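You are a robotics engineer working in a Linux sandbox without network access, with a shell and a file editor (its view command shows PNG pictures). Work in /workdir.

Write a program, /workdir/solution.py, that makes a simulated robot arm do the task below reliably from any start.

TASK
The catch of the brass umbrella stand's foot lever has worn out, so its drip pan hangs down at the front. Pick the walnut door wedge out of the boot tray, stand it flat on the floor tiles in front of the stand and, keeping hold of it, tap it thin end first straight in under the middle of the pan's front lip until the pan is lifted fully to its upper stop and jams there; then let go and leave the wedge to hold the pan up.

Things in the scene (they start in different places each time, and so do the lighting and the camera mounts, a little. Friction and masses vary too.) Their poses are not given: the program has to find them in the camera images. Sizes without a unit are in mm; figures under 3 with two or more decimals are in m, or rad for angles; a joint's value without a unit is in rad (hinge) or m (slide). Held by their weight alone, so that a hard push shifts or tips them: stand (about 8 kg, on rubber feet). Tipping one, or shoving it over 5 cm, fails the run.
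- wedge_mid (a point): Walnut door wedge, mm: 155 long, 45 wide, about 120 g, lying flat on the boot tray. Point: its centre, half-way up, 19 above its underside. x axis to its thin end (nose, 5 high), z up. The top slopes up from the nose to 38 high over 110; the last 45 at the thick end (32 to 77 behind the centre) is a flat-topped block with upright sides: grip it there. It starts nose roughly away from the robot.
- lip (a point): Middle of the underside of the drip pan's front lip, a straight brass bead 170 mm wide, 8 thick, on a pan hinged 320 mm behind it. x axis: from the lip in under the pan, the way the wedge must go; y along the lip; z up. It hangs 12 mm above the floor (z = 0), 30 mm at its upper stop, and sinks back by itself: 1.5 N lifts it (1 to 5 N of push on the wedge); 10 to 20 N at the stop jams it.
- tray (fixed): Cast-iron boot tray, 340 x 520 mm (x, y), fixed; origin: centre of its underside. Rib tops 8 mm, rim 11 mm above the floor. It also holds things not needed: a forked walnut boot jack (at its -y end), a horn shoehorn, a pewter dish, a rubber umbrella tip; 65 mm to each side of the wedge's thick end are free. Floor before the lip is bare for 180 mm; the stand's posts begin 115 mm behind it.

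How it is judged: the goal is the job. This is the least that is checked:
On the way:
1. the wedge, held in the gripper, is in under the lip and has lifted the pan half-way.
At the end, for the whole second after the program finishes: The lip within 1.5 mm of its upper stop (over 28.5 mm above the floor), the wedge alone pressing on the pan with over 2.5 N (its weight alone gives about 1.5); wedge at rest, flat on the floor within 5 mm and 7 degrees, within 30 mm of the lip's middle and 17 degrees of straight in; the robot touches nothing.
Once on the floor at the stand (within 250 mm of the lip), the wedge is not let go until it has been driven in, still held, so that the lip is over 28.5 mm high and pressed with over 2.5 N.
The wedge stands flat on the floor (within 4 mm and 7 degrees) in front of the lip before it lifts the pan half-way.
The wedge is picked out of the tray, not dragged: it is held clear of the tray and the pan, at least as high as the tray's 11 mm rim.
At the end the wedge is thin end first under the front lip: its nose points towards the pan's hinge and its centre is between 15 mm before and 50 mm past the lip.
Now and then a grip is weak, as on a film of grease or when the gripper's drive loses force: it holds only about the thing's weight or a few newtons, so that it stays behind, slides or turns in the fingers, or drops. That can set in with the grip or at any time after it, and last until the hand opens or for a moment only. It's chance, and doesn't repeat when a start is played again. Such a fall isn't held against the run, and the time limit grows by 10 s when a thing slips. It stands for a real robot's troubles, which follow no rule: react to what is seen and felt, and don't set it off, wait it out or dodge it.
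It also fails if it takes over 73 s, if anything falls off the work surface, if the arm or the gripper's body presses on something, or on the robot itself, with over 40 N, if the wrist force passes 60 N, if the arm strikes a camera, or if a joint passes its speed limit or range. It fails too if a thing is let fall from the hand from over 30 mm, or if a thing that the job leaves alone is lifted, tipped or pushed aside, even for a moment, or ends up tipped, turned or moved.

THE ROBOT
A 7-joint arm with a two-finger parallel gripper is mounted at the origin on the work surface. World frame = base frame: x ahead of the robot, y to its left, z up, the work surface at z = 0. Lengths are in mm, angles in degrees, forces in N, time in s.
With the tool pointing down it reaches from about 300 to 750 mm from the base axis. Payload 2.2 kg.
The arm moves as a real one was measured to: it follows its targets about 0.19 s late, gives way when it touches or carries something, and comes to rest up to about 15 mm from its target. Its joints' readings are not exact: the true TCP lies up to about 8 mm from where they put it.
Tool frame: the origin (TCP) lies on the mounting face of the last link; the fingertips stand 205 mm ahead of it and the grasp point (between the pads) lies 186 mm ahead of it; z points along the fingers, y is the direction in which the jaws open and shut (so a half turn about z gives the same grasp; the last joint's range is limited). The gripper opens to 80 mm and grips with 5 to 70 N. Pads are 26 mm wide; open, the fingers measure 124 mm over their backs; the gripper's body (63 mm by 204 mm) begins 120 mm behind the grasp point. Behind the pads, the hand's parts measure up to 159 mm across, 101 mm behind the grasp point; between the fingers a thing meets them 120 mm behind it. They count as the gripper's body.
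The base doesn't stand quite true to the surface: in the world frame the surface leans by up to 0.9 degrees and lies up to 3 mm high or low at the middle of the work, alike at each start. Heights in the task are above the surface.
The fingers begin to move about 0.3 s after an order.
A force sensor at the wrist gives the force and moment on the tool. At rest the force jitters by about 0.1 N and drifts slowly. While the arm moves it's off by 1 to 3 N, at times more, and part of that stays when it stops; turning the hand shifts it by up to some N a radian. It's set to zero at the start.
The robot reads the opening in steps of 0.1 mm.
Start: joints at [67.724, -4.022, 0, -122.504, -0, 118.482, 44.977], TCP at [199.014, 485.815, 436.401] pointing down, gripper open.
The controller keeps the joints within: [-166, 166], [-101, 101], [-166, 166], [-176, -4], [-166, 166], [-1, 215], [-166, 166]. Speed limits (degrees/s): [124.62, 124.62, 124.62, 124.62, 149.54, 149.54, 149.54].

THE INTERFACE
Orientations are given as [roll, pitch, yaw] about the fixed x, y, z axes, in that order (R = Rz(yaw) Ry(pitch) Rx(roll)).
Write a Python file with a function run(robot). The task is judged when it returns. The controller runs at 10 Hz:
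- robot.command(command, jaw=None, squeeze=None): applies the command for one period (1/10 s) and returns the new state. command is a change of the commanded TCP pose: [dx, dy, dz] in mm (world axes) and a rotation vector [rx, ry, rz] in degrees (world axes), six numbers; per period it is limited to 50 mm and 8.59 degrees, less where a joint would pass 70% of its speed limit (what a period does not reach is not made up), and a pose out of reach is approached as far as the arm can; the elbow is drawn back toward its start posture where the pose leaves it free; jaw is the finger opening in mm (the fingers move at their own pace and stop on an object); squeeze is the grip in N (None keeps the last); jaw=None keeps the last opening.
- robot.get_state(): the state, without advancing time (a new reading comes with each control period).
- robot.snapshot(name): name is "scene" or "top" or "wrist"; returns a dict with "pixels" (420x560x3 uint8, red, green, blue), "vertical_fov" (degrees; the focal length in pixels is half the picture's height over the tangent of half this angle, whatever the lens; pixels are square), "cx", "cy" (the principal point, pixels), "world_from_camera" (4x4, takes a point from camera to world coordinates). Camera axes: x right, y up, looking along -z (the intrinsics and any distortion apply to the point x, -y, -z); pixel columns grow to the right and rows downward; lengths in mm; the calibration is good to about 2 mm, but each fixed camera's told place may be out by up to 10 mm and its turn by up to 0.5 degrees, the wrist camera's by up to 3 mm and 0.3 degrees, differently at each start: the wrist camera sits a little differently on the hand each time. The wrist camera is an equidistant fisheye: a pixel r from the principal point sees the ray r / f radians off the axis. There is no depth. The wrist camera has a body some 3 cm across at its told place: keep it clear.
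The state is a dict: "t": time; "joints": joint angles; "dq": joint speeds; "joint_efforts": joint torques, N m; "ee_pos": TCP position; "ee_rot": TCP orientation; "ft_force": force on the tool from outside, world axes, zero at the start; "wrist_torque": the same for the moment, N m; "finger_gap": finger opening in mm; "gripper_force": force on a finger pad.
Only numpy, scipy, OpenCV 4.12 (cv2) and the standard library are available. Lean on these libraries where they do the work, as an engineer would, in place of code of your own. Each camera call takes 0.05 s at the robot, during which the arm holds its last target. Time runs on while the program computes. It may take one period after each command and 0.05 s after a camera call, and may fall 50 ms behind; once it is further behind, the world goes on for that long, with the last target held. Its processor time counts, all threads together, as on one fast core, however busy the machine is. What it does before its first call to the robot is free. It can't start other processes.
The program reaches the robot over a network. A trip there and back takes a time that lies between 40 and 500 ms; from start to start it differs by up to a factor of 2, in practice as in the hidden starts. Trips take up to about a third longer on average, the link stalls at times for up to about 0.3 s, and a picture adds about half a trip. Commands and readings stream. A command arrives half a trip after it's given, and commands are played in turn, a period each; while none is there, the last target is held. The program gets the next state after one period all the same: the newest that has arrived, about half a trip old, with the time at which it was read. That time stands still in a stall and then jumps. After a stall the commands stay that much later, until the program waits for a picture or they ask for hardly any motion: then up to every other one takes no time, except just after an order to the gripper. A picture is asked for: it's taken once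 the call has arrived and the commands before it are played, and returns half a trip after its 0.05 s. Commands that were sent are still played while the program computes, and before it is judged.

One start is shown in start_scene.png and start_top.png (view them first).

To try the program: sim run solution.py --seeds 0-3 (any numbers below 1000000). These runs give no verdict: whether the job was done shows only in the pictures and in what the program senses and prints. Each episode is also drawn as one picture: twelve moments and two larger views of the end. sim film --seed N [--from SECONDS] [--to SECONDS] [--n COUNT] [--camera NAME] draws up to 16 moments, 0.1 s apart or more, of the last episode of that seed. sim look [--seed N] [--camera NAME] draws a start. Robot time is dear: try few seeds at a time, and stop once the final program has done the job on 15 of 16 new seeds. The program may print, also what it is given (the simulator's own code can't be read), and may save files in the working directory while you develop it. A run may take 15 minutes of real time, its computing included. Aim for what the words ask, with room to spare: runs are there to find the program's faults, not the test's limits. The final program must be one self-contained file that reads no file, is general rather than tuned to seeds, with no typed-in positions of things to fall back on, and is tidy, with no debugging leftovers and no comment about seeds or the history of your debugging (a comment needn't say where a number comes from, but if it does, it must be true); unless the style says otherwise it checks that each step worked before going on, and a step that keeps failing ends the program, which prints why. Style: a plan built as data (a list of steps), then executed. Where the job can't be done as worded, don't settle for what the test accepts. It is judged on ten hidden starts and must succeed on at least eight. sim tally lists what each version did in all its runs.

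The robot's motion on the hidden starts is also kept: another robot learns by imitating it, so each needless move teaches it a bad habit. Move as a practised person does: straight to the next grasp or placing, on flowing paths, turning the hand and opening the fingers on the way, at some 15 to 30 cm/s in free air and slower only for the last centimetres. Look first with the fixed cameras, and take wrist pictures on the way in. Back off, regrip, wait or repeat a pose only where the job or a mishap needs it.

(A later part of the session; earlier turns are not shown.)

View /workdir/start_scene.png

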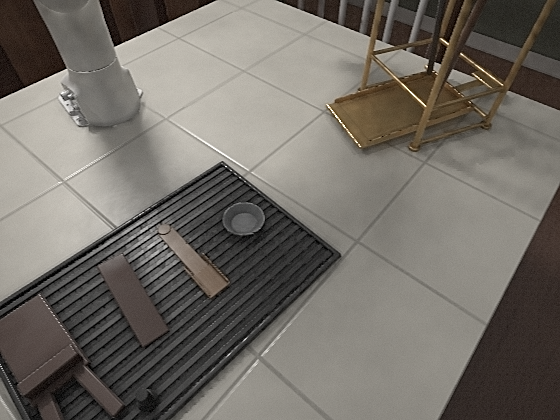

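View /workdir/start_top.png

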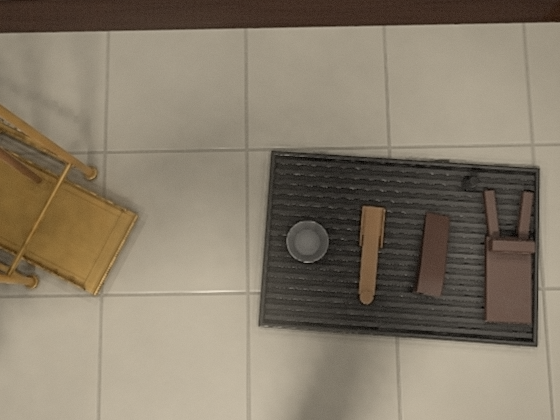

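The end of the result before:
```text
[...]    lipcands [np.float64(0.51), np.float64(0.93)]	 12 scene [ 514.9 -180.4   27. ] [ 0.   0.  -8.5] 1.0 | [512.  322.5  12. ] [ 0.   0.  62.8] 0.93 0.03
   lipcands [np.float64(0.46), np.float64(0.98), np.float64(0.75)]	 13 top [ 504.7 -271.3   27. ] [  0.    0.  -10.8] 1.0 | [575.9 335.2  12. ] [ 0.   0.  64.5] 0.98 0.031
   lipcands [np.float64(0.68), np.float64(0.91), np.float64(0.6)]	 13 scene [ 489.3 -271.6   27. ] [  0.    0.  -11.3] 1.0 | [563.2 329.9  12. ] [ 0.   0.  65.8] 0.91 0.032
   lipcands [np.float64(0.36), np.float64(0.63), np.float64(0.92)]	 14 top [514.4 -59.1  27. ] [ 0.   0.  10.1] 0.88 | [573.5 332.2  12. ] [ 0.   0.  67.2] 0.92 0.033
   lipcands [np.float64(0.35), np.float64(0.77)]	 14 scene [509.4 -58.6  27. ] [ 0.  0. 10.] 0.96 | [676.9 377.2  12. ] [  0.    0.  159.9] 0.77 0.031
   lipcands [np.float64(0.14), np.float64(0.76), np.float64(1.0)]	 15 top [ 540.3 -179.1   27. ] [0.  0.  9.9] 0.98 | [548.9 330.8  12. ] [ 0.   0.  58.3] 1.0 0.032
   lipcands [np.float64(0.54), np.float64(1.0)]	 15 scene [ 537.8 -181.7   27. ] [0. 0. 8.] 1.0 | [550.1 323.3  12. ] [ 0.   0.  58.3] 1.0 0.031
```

```bash
cd /workdir; cat > dev/log.py <<'E'

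_run = run
class _Log:
    def __init__(s, r): s.r=r; s.ev=[]
    def get_state(s): return s.r.get_state()
    def command(s,c,jaw=None,squeeze=None):
        st=s.r.command(c,jaw=jaw,squeeze=squeeze); s.ev.append(('c',np.array(c),jaw,squeeze,st)); return st
    def snapshot(s,n):
        d=s.r.snapshot(n); s.ev.append(('s',n,d,s.r.get_state())); return d
def run(robot):
    import pickle
    L=_Log(robot); L.ev.append(('0',robot.get_state()))
    try: _run(L)
    finally:
        tag=int(abs([e for e in L.ev if e[0]=='s'][0][2]['world_from_camera'][0][3])*1000)
        pickle.dump(L.ev,open('/workdir/data/log_%d.pkl'%tag,'wb')); print('LOG',tag)
E
cat > dev/go.sh <<'E'
#!/bin/bash
# go.sh program seeds
cd /workdir; cat $1 dev/log.py > dev/logged.py
sim run dev/logged.py --seeds $2 > data/out.txt; cat data/out.txt
awk '/^seed/{s=$2; sub(":","",s)} /LOG/{system("mv data/log_"$2".pkl data/r"s".pkl")}' data/out.txt
E
chmod +x dev/go.sh
sed '/lipcands/d' dev/p1.py > dev/e1.py; cat >> dev/e1.py <<'E'

DOWN=turn('x',180)
class Arm:
    def __init__(s,r):
        s.r=r; s.st=r.get_state(); s.target=s.hand
    @property
    def hand(s):
        return Pose(s.st['ee_pos'],Rot.from_euler('xyz',s.st['ee_rot'],degrees=True))*Pose((0,0,186))
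    def send(s,p,**k):
        a,b=s.target*Pose((0,0,-186)),p*Pose((0,0,-186))
        s.st=s.r.command(np.r_[b.pos-a.pos,(b.rot*a.rot.inv()).as_rotvec(degrees=True)],**k); s.target=p
    def wait(s,n,**k):
        for i in range(n): s.send(s.target,**(k if i==0 else {}))
    def go(s,p,T):
        a=s.target; n=int(T*10); rv=(p.rot*a.rot.inv()).as_rotvec()
        for i in range(1,n+1):
            u=(1-np.cos(np.pi*i/n))/2
            s.send(Pose(a.pos+u*(p.pos-a.pos),Rot.from_rotvec(u*rv)*a.rot))
def run(robot):
    A=Arm(robot)
    v=View(robot.snapshot('top'),False); w=find_wedge(v)[0]; lip=find_lip(v)[0]
    G=Pose((-52,0,9),DOWN)
    A.go(Pose((0,0,70))*w*G,3.6); A.wait(8)
    v=View(robot.snapshot('wrist'),True)
    w2,sc=fit(v,np.minimum(v.red,2*v.red-2*v.yellow).clip(0),WEDGE,shifted(w),np.array([30,30,10,20]),(30,10,3),lambda p,_:p[:,0]>-80,0.7)
    print(w,w2,sc,A.hand,A.target)
    off=A.target.pos-A.hand.pos
    A.go(Pose(off+[0,0,10])*w2*G,1.0); A.wait(8); print(A.hand,A.target,w2*G)
    off=A.target.pos-A.hand.pos
    A.go(Pose(off)*w2*G,0.5); A.wait(8); print(A.hand,A.target,w2*G)
    robot.snapshot('wrist')
    A.wait(14,jaw=0,squeeze=50); robot.snapshot('wrist')
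    A.go(Pose((0,0,80))*A.target,1.0); A.wait(8); robot.snapshot('wrist')
    s=lip*Pose((-95,0,7))*G
    A.go(Pose((0,0,80))*s,2.5);A.go(Pose((0,0,30))*s,0.8); A.wait(8); robot.snapshot('wrist')
    print(A.hand,A.target)
    f0=A.st['ft_force'].copy()
    for i in range(60):
        A.send(Pose((0,0,-1))*A.target)
        if A.st['ft_force'][2]-f0[2]>6: break
    A.wait(8);robot.snapshot('wrist'); x=lip.axis(0)
    for i in range(100):
        A.send(Pose(x*(3 if i<25 else 1))*A.target)
        if -(A.st['ft_force']-f0)@x>15: break
        if i==24: robot.snapshot('wrist')
    A.wait(8);robot.snapshot('wrist')
    A.go(Pose(-x*8)*A.target,0.5);A.wait(8)
    A.wait(12,jaw=70);robot.snapshot('wrist')
    A.go(Pose([0,0,70]-x*20)*A.target,1);A.wait(3);robot.snapshot('wrist');robot.snapshot('scene');robot.snapshot('top')
E
time dev/go.sh dev/e1.py 0-1; python3 -c "import matplotlib; print(matplotlib.__version__)"
```

```text
seed 0: ran (39.33 s)
  peaks (forces smoothed over 0.04 s; joint_speed as a share of its limit): {'wrist_N': 21.21, 'joint_speed': 0.24}
  printed:
    [ 567.1 -156.3   27. ] [ 0.   0.  -5.3] [ 560.6 -159.4   35. ] [ 0.   0.  -5.6] 0.9829059829059829 [ 511.9 -150.7  106.1] [179.6   0.5  -5.2] [ 515.3 -151.6  106. ] [-180.     0.    -5.3]
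    [ 511.6 -154.3   54.5] [180.    0.9  -5.6] [ 512.1 -155.2   53.9] [-180.     0.    -5.6] [ 508.8 -154.3   44. ] [180.    0.   -5.6]
    [ 510.1 -152.9   45.1] [-179.5    0.7   -5.6] [ 509.4 -155.2   43.3] [-180.     0.    -5.6] [ 508.8 -154.3   44. ] [180.    0.   -5.6]
    [469.3 176.1  56. ] [-179.1    0.6   56.6] [472.  176.9  58. ] [-180.    0.   57.]
    LOG 406258
seed 1: ran (36.96 s)
  peaks (forces smoothed over 0.04 s; joint_speed as a share of its limit): {'wrist_N': 20.0, 'joint_speed': 0.33}
  printed:
    [ 557.4 -296.6   27. ] [0.  0.  0.1] [ 564.2 -312.9   36.4] [ 0.   0.  -0.2] 0.847457627118644 [ 508.1 -296.1  103.6] [179.5  -0.8   0.2] [ 505.4 -296.7  106. ] [1.8e+02 0.0e+00 1.0e-01]
    [ 506.8 -308.5   58.6] [-179.2    0.3    0.3] [ 509.4 -313.3   57.8] [-180.     0.    -0.2] [ 512.2 -312.7   45.4] [180.    0.   -0.2]
    [ 511.7 -312.5   46.4] [-179.3    0.4    0.3] [ 514.8 -317.6   44.5] [-180.     0.    -0.2] [ 512.2 -312.7   45.4] [180.    0.   -0.2]
    [443.8 186.   56.5] [-179.     0.3   74.8] [445.8 187.4  58. ] [-180.     0.    74.7]
    LOG 383857
seed 0 drawn, picture: /workdir/pics/film_22_0.png
seed 1 drawn, picture: /workdir/pics/film_22_1.png
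2 run

real	0m34.434s
user	0m0.046s
sys	0m0.017s
Traceback (most recent call last):
  File "<string>", line 1, in <module>
    import matplotlib; print(matplotlib.__version__)
    ^^^^^^^^^^^^^^^^^
ModuleNotFoundError: No module named 'matplotlib'
```

```bash
cd /workdir; cat > dev/show.py <<'E'
import pickle,sys,cv2,numpy as np
from scipy.spatial.transform import Rotation as Rot
s=sys.argv[1]; ev=pickle.load(open(f'data/r{s}.pkl','rb'))
t0,t1=(float(sys.argv[2]),float(sys.argv[3])) if len(sys.argv)>3 else (0,0)
step=int(sys.argv[4]) if len(sys.argv)>4 else 1
st=ev[0][1]; P=st['ee_pos'].copy(); R=Rot.from_euler('xyz',st['ee_rot'],degrees=True)
ims=[];k=0
f=lambda v,n=1:' '.join(f'{x:6.{n}f}' for x in v)
for e in ev:
    if e[0]=='c':
        P=P+e[1][:3]; R=Rot.from_rotvec(e[1][3:],degrees=True)*R; st=e[4];k+=1
        r=Rot.from_euler('xyz',st['ee_rot'],degrees=True); g=st['ee_pos']+r.apply([0,0,186]); G=P+R.apply([0,0,186])
        Y=Rot.from_euler('z',-st['ee_rot'][2],degrees=True)
        if t0<=st['t']<=t1 and k%step==0: print(f"{st['t']:5.2f} g{f(g)} e{f(Y.apply(G-g))} re{f(Y.apply((R*r.inv()).as_rotvec(degrees=True)))} p{st['ee_rot'][1]:5.1f} F{f(Y.apply(st['ft_force']))} My{Y.apply(st['wrist_torque'])[1]:6.2f} {st['finger_gap']:.1f} {st['gripper_force']:.0f}",e[2] if e[2] is not None else '')
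    elif e[0]=='s':
        im=e[2]['pixels'][...,::-1].copy(); cv2.putText(im,f"{e[3]['t']:.1f}",(5,20),0,0.7,(0,255,0),2); ims.append(im)
        if t0<=e[3]['t']<=t1: print('  pic',e[1],e[3]['t'])
while len(ims)%3: ims.append(ims[0]*0)
cv2.imwrite('data/z.png',np.vstack([np.hstack(ims[i:i+3]) for i in range(0,len(ims),3)]))
E
python3 dev/show.py 0 0 40 2
```

View /workdir/data/z.png

View /workdir/pics/film_22_0.png

```text
  pic top 0.2417
 0.42 g 199.2  486.2  251.1 e  -3.6   -4.1   -1.1 re   0.0    0.0   -0.6 p -0.1 F  -0.0    0.0    0.0 My  0.00 80.5 0 
 0.65 g 199.4  486.1  251.1 e -14.2  -16.0   -4.4 re   0.0    0.0   -2.2 p -0.1 F   0.1    0.2    0.1 My -0.01 80.5 0 
 0.86 g 202.8  483.9  250.3 e -30.5  -31.9   -8.8 re  -0.0   -0.1   -4.4 p  0.0 F  -0.2    0.1    0.3 My -0.04 80.5 0 
 1.02 g 209.4  475.1  246.0 e -47.3  -50.1  -11.8 re  -0.1   -0.7   -7.0 p  0.6 F   0.7    0.1   -0.1 My -0.07 80.5 0 
 1.26 g 224.7  447.6  238.8 e -53.4  -61.6  -13.6 re  -0.3   -1.4   -8.6 p  1.4 F   0.3    0.6   -0.0 My -0.09 80.5 0 
 1.43 g 238.3  421.9  233.3 e -62.8  -81.9  -18.4 re  -0.6   -1.5  -10.8 p  1.5 F   0.2    0.1   -0.8 My -0.09 80.5 0 
 1.62 g 258.5  383.0  224.7 e -63.2  -96.9  -21.3 re  -0.6   -1.6  -12.1 p  1.6 F   0.8    0.4    0.8 My -0.09 80.5 0 
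 1.82 g 281.8  337.0  214.5 e -58.1 -109.5  -23.3 re  -0.6   -1.7  -13.2 p  1.7 F   0.4    0.2    0.1 My -0.08 80.5 0 
 2.07 g 312.1  274.5  200.9 e -41.2 -108.8  -22.4 re  -0.5   -1.7  -12.3 p  1.7 F  -0.1   -2.0   -0.6 My -0.03 80.5 0 
 2.24 g 330.5  233.7  192.2 e -33.6 -129.0  -26.2 re  -0.4   -1.6  -13.7 p  1.6 F   0.1   -0.2    0.3 My -0.05 80.5 0 
 2.44 g 355.7  180.6  180.8 e -17.7 -133.2  -27.1 re  -0.3   -1.3  -13.2 p  1.3 F   0.7    0.5   -0.9 My -0.06 80.5 0 
 2.66 g 382.3  119.5  171.0 e   1.8 -124.0  -28.7 re  -0.5   -0.7  -12.0 p  0.7 F   0.4   -0.5    0.0 My -0.01 80.5 0 
 2.84 g 402.2   70.7  160.1 e  17.4 -121.0  -28.2 re  -0.8   -0.1  -11.6 p  0.1 F   0.1   -0.6    0.1 My  0.03 80.5 0 
 3.02 g 421.1   24.7  149.9 e  29.8 -112.8  -27.0 re  -0.3    0.0  -11.3 p -0.0 F  -0.6   -1.9    0.9 My  0.03 80.5 0 
 3.22 g 443.1  -22.2  140.6 e  36.2  -93.8  -24.9 re   0.0    0.0   -9.7 p -0.0 F   0.1   -1.4    0.4 My  0.02 80.5 0 
 3.40 g 461.6  -59.5  132.5 e  37.6  -76.5  -22.1 re   0.0   -0.1   -8.1 p  0.1 F   0.1   -1.1    0.4 My  0.02 80.5 0 
 3.62 g 480.2  -96.9  123.4 e  32.0  -50.2  -16.3 re   0.1   -0.3   -5.4 p  0.3 F   0.4   -0.8   -0.7 My -0.00 80.5 0 
 3.83 g 494.7 -127.0  116.0 e  21.7  -23.6  -10.0 re   0.4   -0.4   -2.7 p  0.4 F   1.0   -1.0    0.2 My -0.00 80.5 0 
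 4.05 g 505.0 -145.1  110.4 e  10.8   -5.6   -4.4 re   0.7   -0.5   -0.7 p  0.4 F   0.8   -0.8   -0.0 My  0.01 80.5 0 
 4.24 g 509.6 -151.9  107.4 e   5.6    0.8   -1.4 re   0.8   -0.5   -0.0 p  0.5 F   0.9   -0.9    0.1 My -0.01 80.5 0 
 4.45 g 511.3 -151.7  106.5 e   4.0    0.5   -0.5 re   0.7   -0.5   -0.0 p  0.5 F   0.7   -0.4   -0.3 My -0.01 80.5 0 
 4.66 g 511.9 -150.7  106.1 e   3.4   -0.5   -0.1 re   0.4   -0.5   -0.1 p  0.5 F   0.5   -0.6    0.1 My  0.02 80.5 0 
  pic wrist 5.0333
 5.22 g 512.6 -149.8  105.4 e   2.5   -1.9   -4.4 re  -0.1   -0.4   -0.0 p  0.4 F   0.5   -0.6   -0.1 My  0.03 80.5 0 
 5.44 g 512.7 -149.5  105.3 e   1.8   -3.2  -17.4 re  -0.1   -0.4   -0.1 p  0.4 F   0.4   -0.6    0.2 My  0.02 80.5 0 
 5.64 g 512.3 -149.1  103.4 e   1.3   -4.7  -31.5 re  -0.2   -0.5   -0.2 p  0.5 F   0.3   -0.4    0.3 My  0.03 80.5 0 
 5.80 g 512.9 -150.7   96.3 e  -0.1   -4.2  -37.5 re  -0.1   -0.5   -0.2 p  0.5 F   0.8   -0.5    0.4 My  0.02 80.5 0 
 6.04 g 512.6 -153.6   76.9 e  -0.3   -1.6  -23.0 re   0.3   -0.7   -0.1 p  0.7 F   1.0   -0.6    0.2 My  0.01 80.5 0 
 6.22 g 511.6 -154.9   63.6 e   0.6   -0.2   -9.7 re   0.5   -0.9   -0.1 p  0.9 F   0.5   -1.2   -0.1 My  0.00 80.5 0 
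 6.40 g 511.1 -155.4   56.1 e   1.0    0.3   -2.2 re   0.4   -1.0   -0.0 p  1.0 F   0.6   -0.6   -0.4 My  0.01 80.5 0 
 6.63 g 511.3 -154.9   54.8 e   0.8   -0.2   -1.0 re   0.2   -0.9    0.0 p  0.9 F   0.5   -0.4    0.1 My  0.01 80.5 0 
 6.84 g 511.6 -154.3   54.5 e   0.7   -0.8   -0.7 re   0.0   -0.9    0.1 p  0.9 F   0.5   -0.4    0.0 My  0.01 80.5 0 
 7.04 g 511.7 -153.8   54.3 e  -0.4   -1.4   -4.1 re  -0.1   -0.9    0.1 p  0.9 F   0.5   -0.4    0.1 My  0.01 80.5 0 
 7.23 g 511.9 -153.3   54.1 e  -2.1   -2.1   -9.8 re  -0.3   -0.8    0.1 p  0.8 F   0.6   -0.3   -0.0 My  0.01 80.5 0 
 7.44 g 512.2 -153.1   53.3 e  -2.6   -2.3  -10.0 re  -0.4   -0.7    0.2 p  0.7 F   0.6   -0.4    0.1 My -0.01 80.5 0 
 7.61 g 511.1 -153.0   49.3 e  -1.5   -2.3   -6.0 re  -0.5   -0.6    0.2 p  0.6 F   0.6   -0.4   -0.1 My  0.02 80.5 0 
 7.83 g 510.0 -152.8   45.4 e  -0.4   -2.4   -2.2 re  -0.5   -0.7    0.2 p  0.7 F   0.7   -0.4   -0.2 My -0.00 80.5 0 
 8.04 g 510.1 -152.9   45.2 e  -0.4   -2.3   -1.9 re  -0.5   -0.7    0.1 p  0.7 F   0.6   -0.4    0.1 My  0.01 80.5 0 
  pic wrist 8.5417
 8.64 g 510.0 -153.1   44.9 e  -0.4   -2.1   -1.6 re  -0.6   -0.7   -0.2 p  0.7 F   0.6   -0.6    0.1 My  0.01 80.5 0 0
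 8.83 g 510.0 -153.1   44.9 e  -0.4   -2.1   -1.6 re  -0.6   -0.7   -0.2 p  0.7 F   0.6   -0.5    0.1 My  0.01 80.5 0 
 9.04 g 510.0 -153.0   44.9 e  -0.4   -2.2   -1.6 re  -0.6   -0.7   -0.3 p  0.7 F   0.6   -0.5    0.2 My  0.01 80.4 0 
 9.18 g 510.0 -153.1   44.8 e  -0.4   -2.1   -1.5 re  -0.6   -0.7   -0.3 p  0.7 F   0.5   -0.6    0.2 My  0.02 69.6 0 
 9.43 g 509.9 -153.2   44.7 e  -0.4   -2.0   -1.5 re  -0.6   -0.7   -0.4 p  0.7 F   0.7   -0.1    0.3 My -0.00 45.7 0 
 9.63 g 510.0 -153.3   44.7 e  -0.4   -1.9   -1.4 re  -0.6   -0.7   -0.4 p  0.7 F  -0.3   -0.2    3.9 My  0.33 43.0 50 
 9.84 g 510.0 -153.3   44.7 e  -0.4   -1.9   -1.4 re  -0.6   -0.7   -0.4 p  0.7 F  -0.4   -0.4    4.0 My  0.34 43.0 50 
  pic wrist 10.2917
10.42 g 510.0 -153.3   44.7 e  -0.4   -1.9    0.5 re  -0.6   -0.7   -0.4 p  0.7 F  -0.4   -0.3    4.0 My  0.33 43.0 50 
10.57 g 510.0 -153.3   44.7 e  -0.4   -1.9   15.1 re  -0.6   -0.7   -0.4 p  0.7 F  -0.4   -0.3    3.9 My  0.33 43.0 50 
10.78 g 510.1 -153.3   44.9 e  -0.5   -1.9   38.4 re  -0.6   -0.7   -0.5 p  0.7 F   0.6   -0.7   -0.8 My -0.00 43.0 50 
11.01 g 512.8 -154.2   50.2 e  -3.3   -1.2   56.6 re  -0.4   -0.2   -0.5 p  0.2 F   0.7   -0.7   -2.0 My  0.06 43.0 50 
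11.19 g 514.8 -154.5   66.5 e  -5.4   -1.2   54.8 re  -0.4    0.2   -0.5 p -0.2 F   0.0   -0.2   -2.1 My  0.08 43.0 50 
11.42 g 515.7 -154.2   95.7 e  -6.2   -1.5   27.6 re  -0.4    0.4   -0.6 p -0.4 F   0.7   -1.3   -1.8 My  0.07 43.0 50 
11.58 g 515.5 -154.1  111.6 e  -6.0   -1.6   11.7 re  -0.5    0.7   -0.6 p -0.7 F   0.5   -0.4   -0.8 My  0.08 43.0 50 
11.82 g 515.2 -154.0  117.3 e  -5.6   -1.7    6.0 re  -0.4    0.8   -0.6 p -0.8 F   0.7   -0.7   -1.8 My  0.10 43.0 50 
12.01 g 514.9 -153.9  117.2 e  -5.4   -1.7    6.1 re  -0.5    0.7   -0.6 p -0.7 F   0.8   -0.7   -1.6 My  0.09 43.0 50 
  pic wrist 12.5167
12.60 g 514.9 -153.9  117.2 e  -5.6   -0.4    6.1 re  -0.5    0.7   -0.3 p -0.7 F   0.9   -0.5   -1.4 My  0.10 43.0 50 
12.82 g 514.9 -153.9  117.2 e  -7.7    9.8    5.6 re  -0.5    0.7    1.6 p -0.7 F   0.7   -0.6   -1.5 My  0.09 43.0 50 
13.00 g 515.3 -152.4  117.1 e -11.8   28.1    4.7 re  -0.5    0.7    5.2 p -0.7 F   0.7   -1.1   -1.3 My  0.11 43.0 50 
13.22 g 516.8 -142.3  116.2 e -17.0   46.4    4.3 re  -0.4    0.5    9.2 p -0.5 F   0.7   -1.2   -0.9 My  0.06 43.0 50 
13.40 g 515.5 -125.2  114.0 e -17.7   65.2    4.9 re  -0.5    0.1   13.1 p -0.1 F   0.8   -0.9   -1.4 My  0.06 43.0 50 
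13.62 g 511.3  -94.5  112.7 e -10.9   75.4    4.4 re  -0.6   -0.4   15.1 p  0.3 F  -0.1   -0.5   -1.9 My  0.04 43.0 50 
13.78 g 507.4  -67.7  112.3 e  -3.1   90.7    2.9 re  -0.7   -0.7   18.3 p  0.6 F   0.3   -1.0   -0.7 My  0.03 43.0 50 
14.02 g 500.0  -22.0  111.2 e  11.2   84.8    2.1 re  -0.9   -1.2   17.7 p  1.0 F  -0.3   -0.4   -0.9 My  0.02 43.0 50 
14.18 g 495.3   11.6  110.2 e  22.2   86.7    1.3 re  -1.0   -1.2   18.7 p  1.0 F   0.3    0.2   -1.1 My  0.00 43.0 50 
14.39 g 489.0   56.7  108.6 e  30.0   70.0    1.5 re  -1.1   -1.1   16.4 p  0.9 F   0.3   -0.7   -1.3 My  0.01 43.0 50 
14.62 g 482.2   99.2  108.2 e  30.9   48.8    0.7 re  -1.1   -0.9   12.9 p  0.8 F   0.0   -0.3   -1.4 My -0.00 43.0 50 
14.82 g 475.4  131.3  108.5 e  27.4   29.8   -0.3 re  -1.0   -0.7    9.5 p  0.6 F   0.1    0.6   -1.1 My -0.01 43.0 50 
15.02 g 469.8  152.7  108.7 e  20.2   13.4   -0.7 re  -0.8   -0.6    6.0 p  0.6 F  -0.4    0.0   -1.8 My -0.00 43.0 50 
15.19 g 466.2  166.5  108.2 e  11.9    1.4   -7.5 re  -0.8   -0.6    3.0 p  0.5 F   0.7   -0.1   -1.0 My  0.01 43.0 50 
15.41 g 464.9  175.6  107.5 e   5.1   -5.1  -24.5 re  -0.8   -0.5    1.3 p  0.5 F   0.1   -0.0   -0.9 My -0.00 43.0 50 
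15.61 g 466.2  176.3  103.7 e   3.8   -4.5  -38.4 re  -0.7   -0.4    1.0 p  0.4 F   0.1   -0.3   -0.7 My  0.04 43.0 50 
15.82 g 469.0  176.2   89.6 e   2.3   -2.1  -31.6 re  -0.7   -0.3    0.8 p  0.3 F   0.1   -0.2   -0.9 My  0.03 43.0 50 
16.01 g 469.9  176.4   71.1 e   1.6   -1.5  -13.1 re  -0.8   -0.3    0.6 p  0.3 F  -0.0    0.2   -1.1 My  0.03 43.0 50 
16.22 g 469.2  176.3   57.7 e   2.0   -2.0    0.3 re  -1.1   -0.5    0.5 p  0.5 F  -0.0   -0.2   -1.8 My  0.03 43.0 50 
16.40 g 469.1  176.2   56.1 e   2.2   -2.0    1.9 re  -1.0   -0.6    0.5 p  0.6 F  -0.1    0.1   -1.3 My  0.02 43.0 50 
16.62 g 469.3  176.1   56.0 e   2.2   -1.8    2.0 re  -0.9   -0.6    0.4 p  0.6 F   0.0   -0.1   -1.1 My  0.03 43.0 50 
  pic wrist 17.025
17.23 g 469.5  175.6   55.7 e   2.5   -1.4    0.3 re  -0.8   -0.8    0.4 p  0.7 F   0.0   -0.2   -1.2 My  0.02 43.0 50 
17.42 g 469.6  175.4   55.7 e   2.5   -1.2   -1.7 re  -0.7   -0.7    0.4 p  0.7 F  -0.0   -0.1   -1.5 My  0.02 43.0 50 
17.62 g 470.0  175.2   55.7 e   2.5   -0.7   -3.7 re  -0.7   -0.7    0.4 p  0.7 F   0.0   -0.1   -1.4 My  0.02 43.0 50 
17.80 g 470.3  175.2   54.9 e   2.4   -0.5   -4.9 re  -0.6   -0.7    0.4 p  0.7 F   0.2    0.0   -1.2 My  0.01 43.0 50 
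18.01 g 470.4  175.1   52.9 e   2.4   -0.4   -4.9 re  -0.6   -0.8    0.4 p  0.8 F   0.1    0.0   -1.2 My  0.02 43.0 50 
18.22 g 470.5  175.0   50.8 e   2.4   -0.2   -4.8 re  -0.5   -0.8    0.4 p  0.8 F  -0.2   -0.1   -1.3 My  0.02 43.0 50 
18.38 g 470.5  174.9   49.2 e   2.5   -0.1   -5.2 re  -0.5   -0.8    0.3 p  0.8 F   0.1   -0.1   -1.1 My  0.02 43.0 50 
18.59 g 470.6  174.8   47.2 e   2.5   -0.0   -5.2 re  -0.5   -0.8    0.3 p  0.8 F   0.1    0.0   -0.9 My  0.01 43.0 50 
18.79 g 470.7  174.7   45.3 e   2.5    0.1   -5.3 re  -0.4   -0.9    0.3 p  0.9 F   0.1   -0.2   -1.2 My  0.01 43.0 50 
19.00 g 470.8  174.7   43.2 e   2.6    0.2   -5.2 re  -0.4   -0.9    0.3 p  0.9 F  -0.3   -0.2   -1.2 My -0.00 43.0 50 
19.23 g 470.9  174.6   40.8 e   2.6    0.3   -4.8 re  -0.4   -0.9    0.3 p  0.9 F   0.2    0.2   -1.0 My -0.00 43.0 50 
19.42 g 470.9  174.5   39.0 e   2.6    0.4   -5.0 re  -0.4   -0.9    0.3 p  0.9 F   0.0   -0.1   -1.2 My  0.02 43.0 50 
19.62 g 470.9  174.4   36.9 e   2.7    0.5   -4.9 re  -0.3   -0.9    0.3 p  0.9 F   0.4   -0.1   -1.3 My -0.00 43.0 50 
19.80 g 470.9  174.4   35.2 e   2.7    0.5   -5.2 re  -0.3   -0.9    0.3 p  0.9 F   0.3    0.1   -1.2 My  0.01 43.0 50 
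20.03 g 471.0  174.5   34.0 e   2.6    0.5   -6.0 re  -0.3   -0.9    0.3 p  0.9 F  -0.3    0.3    2.2 My  0.21 43.0 50 
20.18 g 471.0  174.5   34.0 e   2.6    0.5   -8.0 re  -0.3   -1.0    0.2 p  1.0 F  -0.2    0.4    2.6 My  0.24 43.0 50 
20.42 g 471.1  174.5   34.0 e   2.5    0.6  -10.0 re  -0.2   -1.0    0.2 p  1.0 F  -0.5    0.7    3.3 My  0.32 43.0 50 
20.60 g 471.4  174.6   33.9 e   2.3    0.8  -11.9 re  -0.2   -0.9    0.2 p  0.9 F  -0.6    0.7    4.7 My  0.39 43.0 50 
20.81 g 471.7  174.6   33.9 e   2.1    1.0  -12.9 re  -0.1   -0.9    0.2 p  0.9 F  -1.0    1.1    5.7 My  0.47 43.0 50 
21.01 g 472.0  174.6   33.9 e   1.9    1.2  -12.9 re  -0.0   -0.9    0.2 p  0.9 F  -1.3    1.3    7.3 My  0.57 43.0 50 
21.23 g 472.2  174.7   33.9 e   1.8    1.4  -12.9 re   0.0   -0.9    0.2 p  0.9 F  -1.2    1.2    7.7 My  0.59 43.0 50 
21.43 g 472.2  174.7   33.9 e   1.8    1.4  -12.9 re   0.0   -0.9    0.2 p  0.9 F  -1.2    1.4    8.0 My  0.60 43.0 50 
  pic wrist 21.9167
22.01 g 472.2  174.7   33.9 e   4.7    1.4  -12.9 re   0.1   -0.9    0.1 p  0.9 F  -1.4    1.6    8.6 My  0.62 43.0 50 
22.15 g 472.2  174.7   33.9 e  10.8    1.4  -12.9 re   0.1   -0.9    0.1 p  0.9 F  -1.4    1.7    8.6 My  0.61 43.0 50 
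22.40 g 472.4  175.0   33.9 e  16.3    1.4  -12.9 re   0.1   -0.9    0.1 p  0.9 F  -1.7    0.4    7.4 My  0.73 43.0 50 
22.60 g 472.8  175.8   33.9 e  21.5    1.3  -12.9 re   0.2   -0.8    0.0 p  0.8 F  -2.0    0.4    7.2 My  0.76 43.0 50 
22.82 g 475.5  179.6   34.0 e  22.8    1.3  -13.0 re   0.3   -0.6   -0.3 p  0.6 F  -1.4    0.3    6.9 My  0.77 43.0 50 
23.02 g 479.4  185.0   34.0 e  22.2    1.6  -13.0 re   0.4   -0.4   -0.7 p  0.4 F  -1.9    0.7    7.4 My  0.80 43.0 50 
23.22 g 483.6  190.2   34.0 e  21.6    2.1  -13.0 re   0.6   -0.2   -1.0 p  0.2 F  -1.9    0.6    7.7 My  0.84 42.9 50 
23.42 g 487.8  195.4   34.1 e  20.9    2.8  -13.1 re   0.7    0.1   -1.1 p -0.1 F  -1.8    0.5    7.8 My  0.87 42.9 50 
23.62 g 492.2  201.1   34.1 e  19.8    3.4  -13.1 re   0.9    0.3   -1.1 p -0.3 F  -1.7   -0.1    6.9 My  0.85 42.9 50 
23.81 g 495.2  205.0   34.0 e  20.9    3.7  -13.0 re   1.0    0.4   -1.1 p -0.4 F  -3.1    0.3    8.6 My  1.30 42.9 50 
24.00 g 497.7  208.4   34.0 e  22.7    4.0  -13.0 re   0.9    0.3   -1.1 p -0.4 F  -3.4    0.4    8.1 My  1.24 42.9 50 
24.06 g 498.6  209.8   33.9 e  27.1    3.9  -12.9 re   0.9    0.3   -1.1 p -0.4 F  -3.1    0.3    7.7 My  1.24 42.9 50 
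24.41 g 504.3  218.6   33.9 e  22.5    4.0  -12.9 re   0.9    0.3   -1.1 p -0.4 F  -3.1    0.3    8.0 My  1.22 42.9 50 
  pic wrist 24.9167
25.12 g 513.4  232.6   33.8 e   7.9    4.3  -12.8 re   0.9    0.3   -1.1 p -0.3 F  -3.1    0.4    8.4 My  1.20 42.9 50 
25.34 g 513.5  232.7   33.8 e   9.8    4.3  -12.8 re   0.9    0.3   -1.1 p -0.3 F  -3.3    0.6    8.3 My  1.26 42.9 50 
25.54 g 514.1  233.5   33.8 e  10.7    4.3  -12.8 re   0.9    0.3   -1.1 p -0.3 F  -3.1    0.3    8.1 My  1.20 42.9 50 
25.73 g 515.3  235.1   33.8 e  10.7    4.4  -12.8 re   0.9    0.3   -1.1 p -0.3 F  -3.1    0.5    8.3 My  1.19 42.9 50 
25.78 g 515.6  235.5   33.8 e  12.2    4.4  -12.8 re   0.9    0.3   -1.1 p -0.3 F  -2.9    0.4    8.2 My  1.20 42.9 50 
26.08 g 517.3  238.0   33.8 e  11.2    4.5  -12.8 re   0.9    0.3   -1.1 p -0.3 F  -3.1    0.4    8.4 My  1.18 42.9 50 
26.34 g 518.3  239.5   33.8 e  11.4    4.6  -12.8 re   0.9    0.3   -1.1 p -0.3 F  -3.3    0.2    7.9 My  1.19 42.9 50 
26.50 g 519.1  240.7   33.8 e  12.0    4.6  -12.8 re   0.9    0.3   -1.1 p -0.3 F  -3.1    0.3    8.1 My  1.19 42.9 50 
26.74 g 520.4  242.7   33.8 e  11.5    4.6  -12.8 re   0.9    0.3   -1.1 p -0.3 F  -3.2    0.3    7.8 My  1.18 42.9 50 
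26.92 g 521.4  244.2   33.8 e  11.8    4.6  -12.8 re   0.9    0.3   -1.1 p -0.3 F  -3.0    0.2    7.8 My  1.17 42.9 50 
27.14 g 522.6  246.1   33.8 e  11.5    4.6  -12.8 re   0.9    0.3   -1.1 p -0.3 F  -3.1    0.1    7.7 My  1.18 42.9 50 
27.33 g 523.6  247.6   33.8 e  11.7    4.5  -12.8 re   0.9    0.3   -1.1 p -0.3 F  -2.8    0.2    7.6 My  1.18 42.9 50 
27.53 g 524.4  248.9   33.8 e  12.2    4.5  -12.8 re   0.9    0.3   -1.1 p -0.3 F  -2.9    0.2    8.0 My  1.18 42.9 50 
27.74 g 525.5  250.6   33.8 e  12.2    4.5  -12.8 re   0.9    0.3   -1.1 p -0.3 F  -3.1    0.2    7.7 My  1.17 42.9 50 
27.94 g 526.6  252.3   33.8 e  12.1    4.5  -12.8 re   0.9    0.3   -1.1 p -0.3 F  -3.3    0.2    7.8 My  1.16 42.9 50 
28.14 g 527.6  254.0   33.8 e  12.1    4.5  -12.8 re   0.9    0.3   -1.1 p -0.3 F  -2.8    0.2    7.6 My  1.16 42.9 50 
28.35 g 528.2  254.8   33.7 e  13.1    4.5  -12.7 re   0.8    0.2   -1.1 p -0.2 F  -3.9    0.3    8.0 My  1.37 42.9 50 
28.42 g 528.3  254.9   33.7 e  15.0    4.5  -12.7 re   0.8    0.1   -1.1 p -0.1 F  -4.1    0.5    8.3 My  1.42 42.9 50 
28.72 g 528.7  255.4   33.7 e  16.4    4.6  -12.7 re   0.7   -0.1   -1.0 p  0.1 F  -4.9    0.2    8.5 My  1.64 42.9 50 
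28.94 g 528.9  255.6   33.7 e  18.1    4.6  -12.7 re   0.6   -0.2   -1.0 p  0.2 F  -5.6    0.2    8.7 My  1.78 42.9 50 
29.13 g 529.1  255.9   33.7 e  19.7    4.6  -12.7 re   0.6   -0.4   -1.0 p  0.3 F  -6.3    0.2    8.6 My  1.92 42.9 50 
29.32 g 529.4  256.2   33.6 e  21.3    4.7  -12.6 re   0.5   -0.5   -0.9 p  0.5 F  -6.9   -0.1    8.7 My  2.09 42.9 50 
29.54 g 529.7  256.5   33.6 e  23.0    4.7  -12.6 re   0.5   -0.7   -0.9 p  0.7 F  -7.6    0.4    8.9 My  2.27 42.9 50 
29.74 g 529.9  256.7   33.6 e  24.7    4.7  -12.6 re   0.4   -0.8   -0.9 p  0.8 F  -8.3    0.1    9.3 My  2.50 42.9 50 
29.93 g 530.0  256.8   33.5 e  26.5    4.8  -12.5 re   0.3   -1.0   -0.9 p  1.0 F  -9.1    0.3    9.2 My  2.67 42.9 50 
30.10 g 530.1  256.9   33.5 e  28.3    4.8  -12.5 re   0.3   -1.1   -0.9 p  1.1 F -10.2    0.3   10.2 My  2.97 42.9 50 
30.32 g 530.2  257.0   33.5 e  30.2    4.8  -12.5 re   0.2   -1.3   -0.9 p  1.3 F -10.9    0.6    9.8 My  3.14 42.9 50 
30.53 g 530.4  257.2   33.6 e  32.0    4.8  -12.6 re   0.2   -1.5   -0.9 p  1.5 F -12.0    0.6   10.8 My  3.46 42.9 50 
30.74 g 530.5  257.3   33.6 e  33.8    4.8  -12.6 re   0.1   -1.6   -0.9 p  1.6 F -12.5    1.0   10.5 My  3.62 42.9 50 
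30.90 g 530.6  257.4   33.6 e  35.7    4.8  -12.6 re   0.1   -1.8   -0.9 p  1.8 F -13.1    0.8   10.1 My  3.73 42.9 50 
31.13 g 530.7  257.5   33.6 e  37.5    4.8  -12.6 re   0.0   -2.0   -0.9 p  2.0 F -14.3    0.9   10.6 My  4.05 42.9 50 
31.33 g 530.8  257.6   33.6 e  39.4    4.8  -12.6 re  -0.1   -2.2   -0.9 p  2.2 F -14.9    0.9   11.0 My  4.27 42.9 50 
31.54 g 530.9  257.7   33.6 e  40.2    4.9  -12.6 re  -0.1   -2.4   -0.8 p  2.4 F -15.8    1.0   11.3 My  4.55 42.9 50 
31.72 g 531.1  257.9   33.6 e  40.0    4.9  -12.6 re  -0.2   -2.5   -0.8 p  2.5 F -16.4    1.1   11.4 My  4.71 43.0 50 
31.82 g 531.1  257.9   33.6 e  40.0    4.9  -12.6 re  -0.2   -2.6   -0.8 p  2.6 F -16.8    1.0   11.3 My  4.82 43.0 50 
32.14 g 531.2  258.0   33.6 e  39.8    5.0  -12.6 re  -0.3   -2.8   -0.8 p  2.8 F -17.6    1.2   12.0 My  5.01 43.0 50 
  pic wrist 32.6167
32.70 g 531.2  258.0   33.6 e  39.0    5.0  -12.6 re  -0.3   -2.9   -0.8 p  2.9 F -17.5    1.1   11.9 My  4.98 43.0 50 
32.91 g 531.2  258.0   33.6 e  34.6    5.1  -12.6 re  -0.3   -2.9   -0.8 p  2.9 F -17.5    1.2   11.8 My  4.97 43.0 50 
33.12 g 531.3  258.0   33.6 e  31.8    5.1  -12.6 re  -0.3   -2.9   -0.8 p  2.9 F -17.2    1.7   11.8 My  4.89 43.0 50 
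33.33 g 531.3  257.9   33.6 e  31.9    5.2  -12.6 re  -0.3   -2.9   -0.8 p  2.9 F -16.8    2.3   11.8 My  4.77 43.0 50 
33.54 g 531.3  257.9   33.6 e  31.9    5.2  -12.6 re  -0.3   -2.9   -0.8 p  2.9 F -16.6    2.3   12.0 My  4.71 43.0 50 
33.73 g 531.3  257.9   33.6 e  31.9    5.2  -12.6 re  -0.3   -2.9   -0.8 p  2.9 F -16.5    2.3   12.3 My  4.69 43.0 50 
33.94 g 531.3  257.9   33.6 e  31.9    5.2  -12.6 re  -0.3   -2.9   -0.8 p  2.9 F -16.6    2.3   12.0 My  4.70 43.0 50 
34.14 g 531.3  257.9   33.6 e  31.9    5.2  -12.6 re  -0.3   -2.9   -0.8 p  2.9 F -16.7    2.1   12.1 My  4.71 43.0 50 
34.30 g 531.3  257.9   33.6 e  31.9    5.2  -12.6 re  -0.3   -2.9   -0.8 p  2.9 F -16.6    2.2   12.0 My  4.70 43.0 50 
34.39 g 531.3  257.9   33.6 e  31.9    5.2  -12.6 re  -0.3   -2.9   -0.8 p  2.9 F -16.6    2.3   12.2 My  4.71 43.0 50 
34.73 g 539.1  276.1   27.4 e  12.3    2.1   -6.4 re   0.2   -1.1   -1.0 p  1.1 F   0.7   -0.0    0.2 My -0.11 64.5 0 
34.92 g 540.2  280.6   22.7 e   8.0    0.7   -1.7 re   0.2   -1.1   -1.1 p  1.1 F  -0.1   -0.3    0.3 My  0.06 70.0 0 
35.11 g 541.1  281.0   23.2 e   7.1    1.1   -2.2 re   0.3   -1.0   -1.1 p  1.0 F   0.2   -0.4   -0.0 My -0.03 70.0 0 
  pic wrist 35.5333
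35.73 g 541.3  281.2   23.4 e   4.9    1.3    4.3 re   0.3   -1.0   -1.1 p  1.0 F   0.0   -0.2    0.1 My -0.03 70.0 0 
35.93 g 541.4  281.3   23.5 e  -0.2    1.5   21.7 re   0.3   -1.0   -1.1 p  1.0 F  -0.1    0.1   -0.1 My -0.02 70.0 0 
36.13 g 543.2  282.1   25.6 e  -8.0    2.6   41.2 re   0.4   -0.7   -1.1 p  0.7 F  -1.6    0.6   -1.0 My  0.38 70.0 1 
36.30 g 545.5  280.7   33.2 e -13.1    5.4   51.2 re   0.6   -0.5   -0.9 p  0.5 F  -2.0   -0.0   -1.6 My  0.59 70.0 1 
36.52 g 548.1  278.6   58.4 e -14.6    8.6   32.6 re   0.9   -0.0   -0.6 p  0.0 F   0.3   -1.2   -0.1 My  0.01 70.0 0 
36.71 g 547.3  276.9   79.2 e -12.8    8.8   11.8 re   1.2    0.3   -0.5 p -0.3 F   0.0   -0.1    0.3 My -0.00 70.0 0 
  pic wrist 37.2083
  pic scene 37.575
  pic top 37.9167
```

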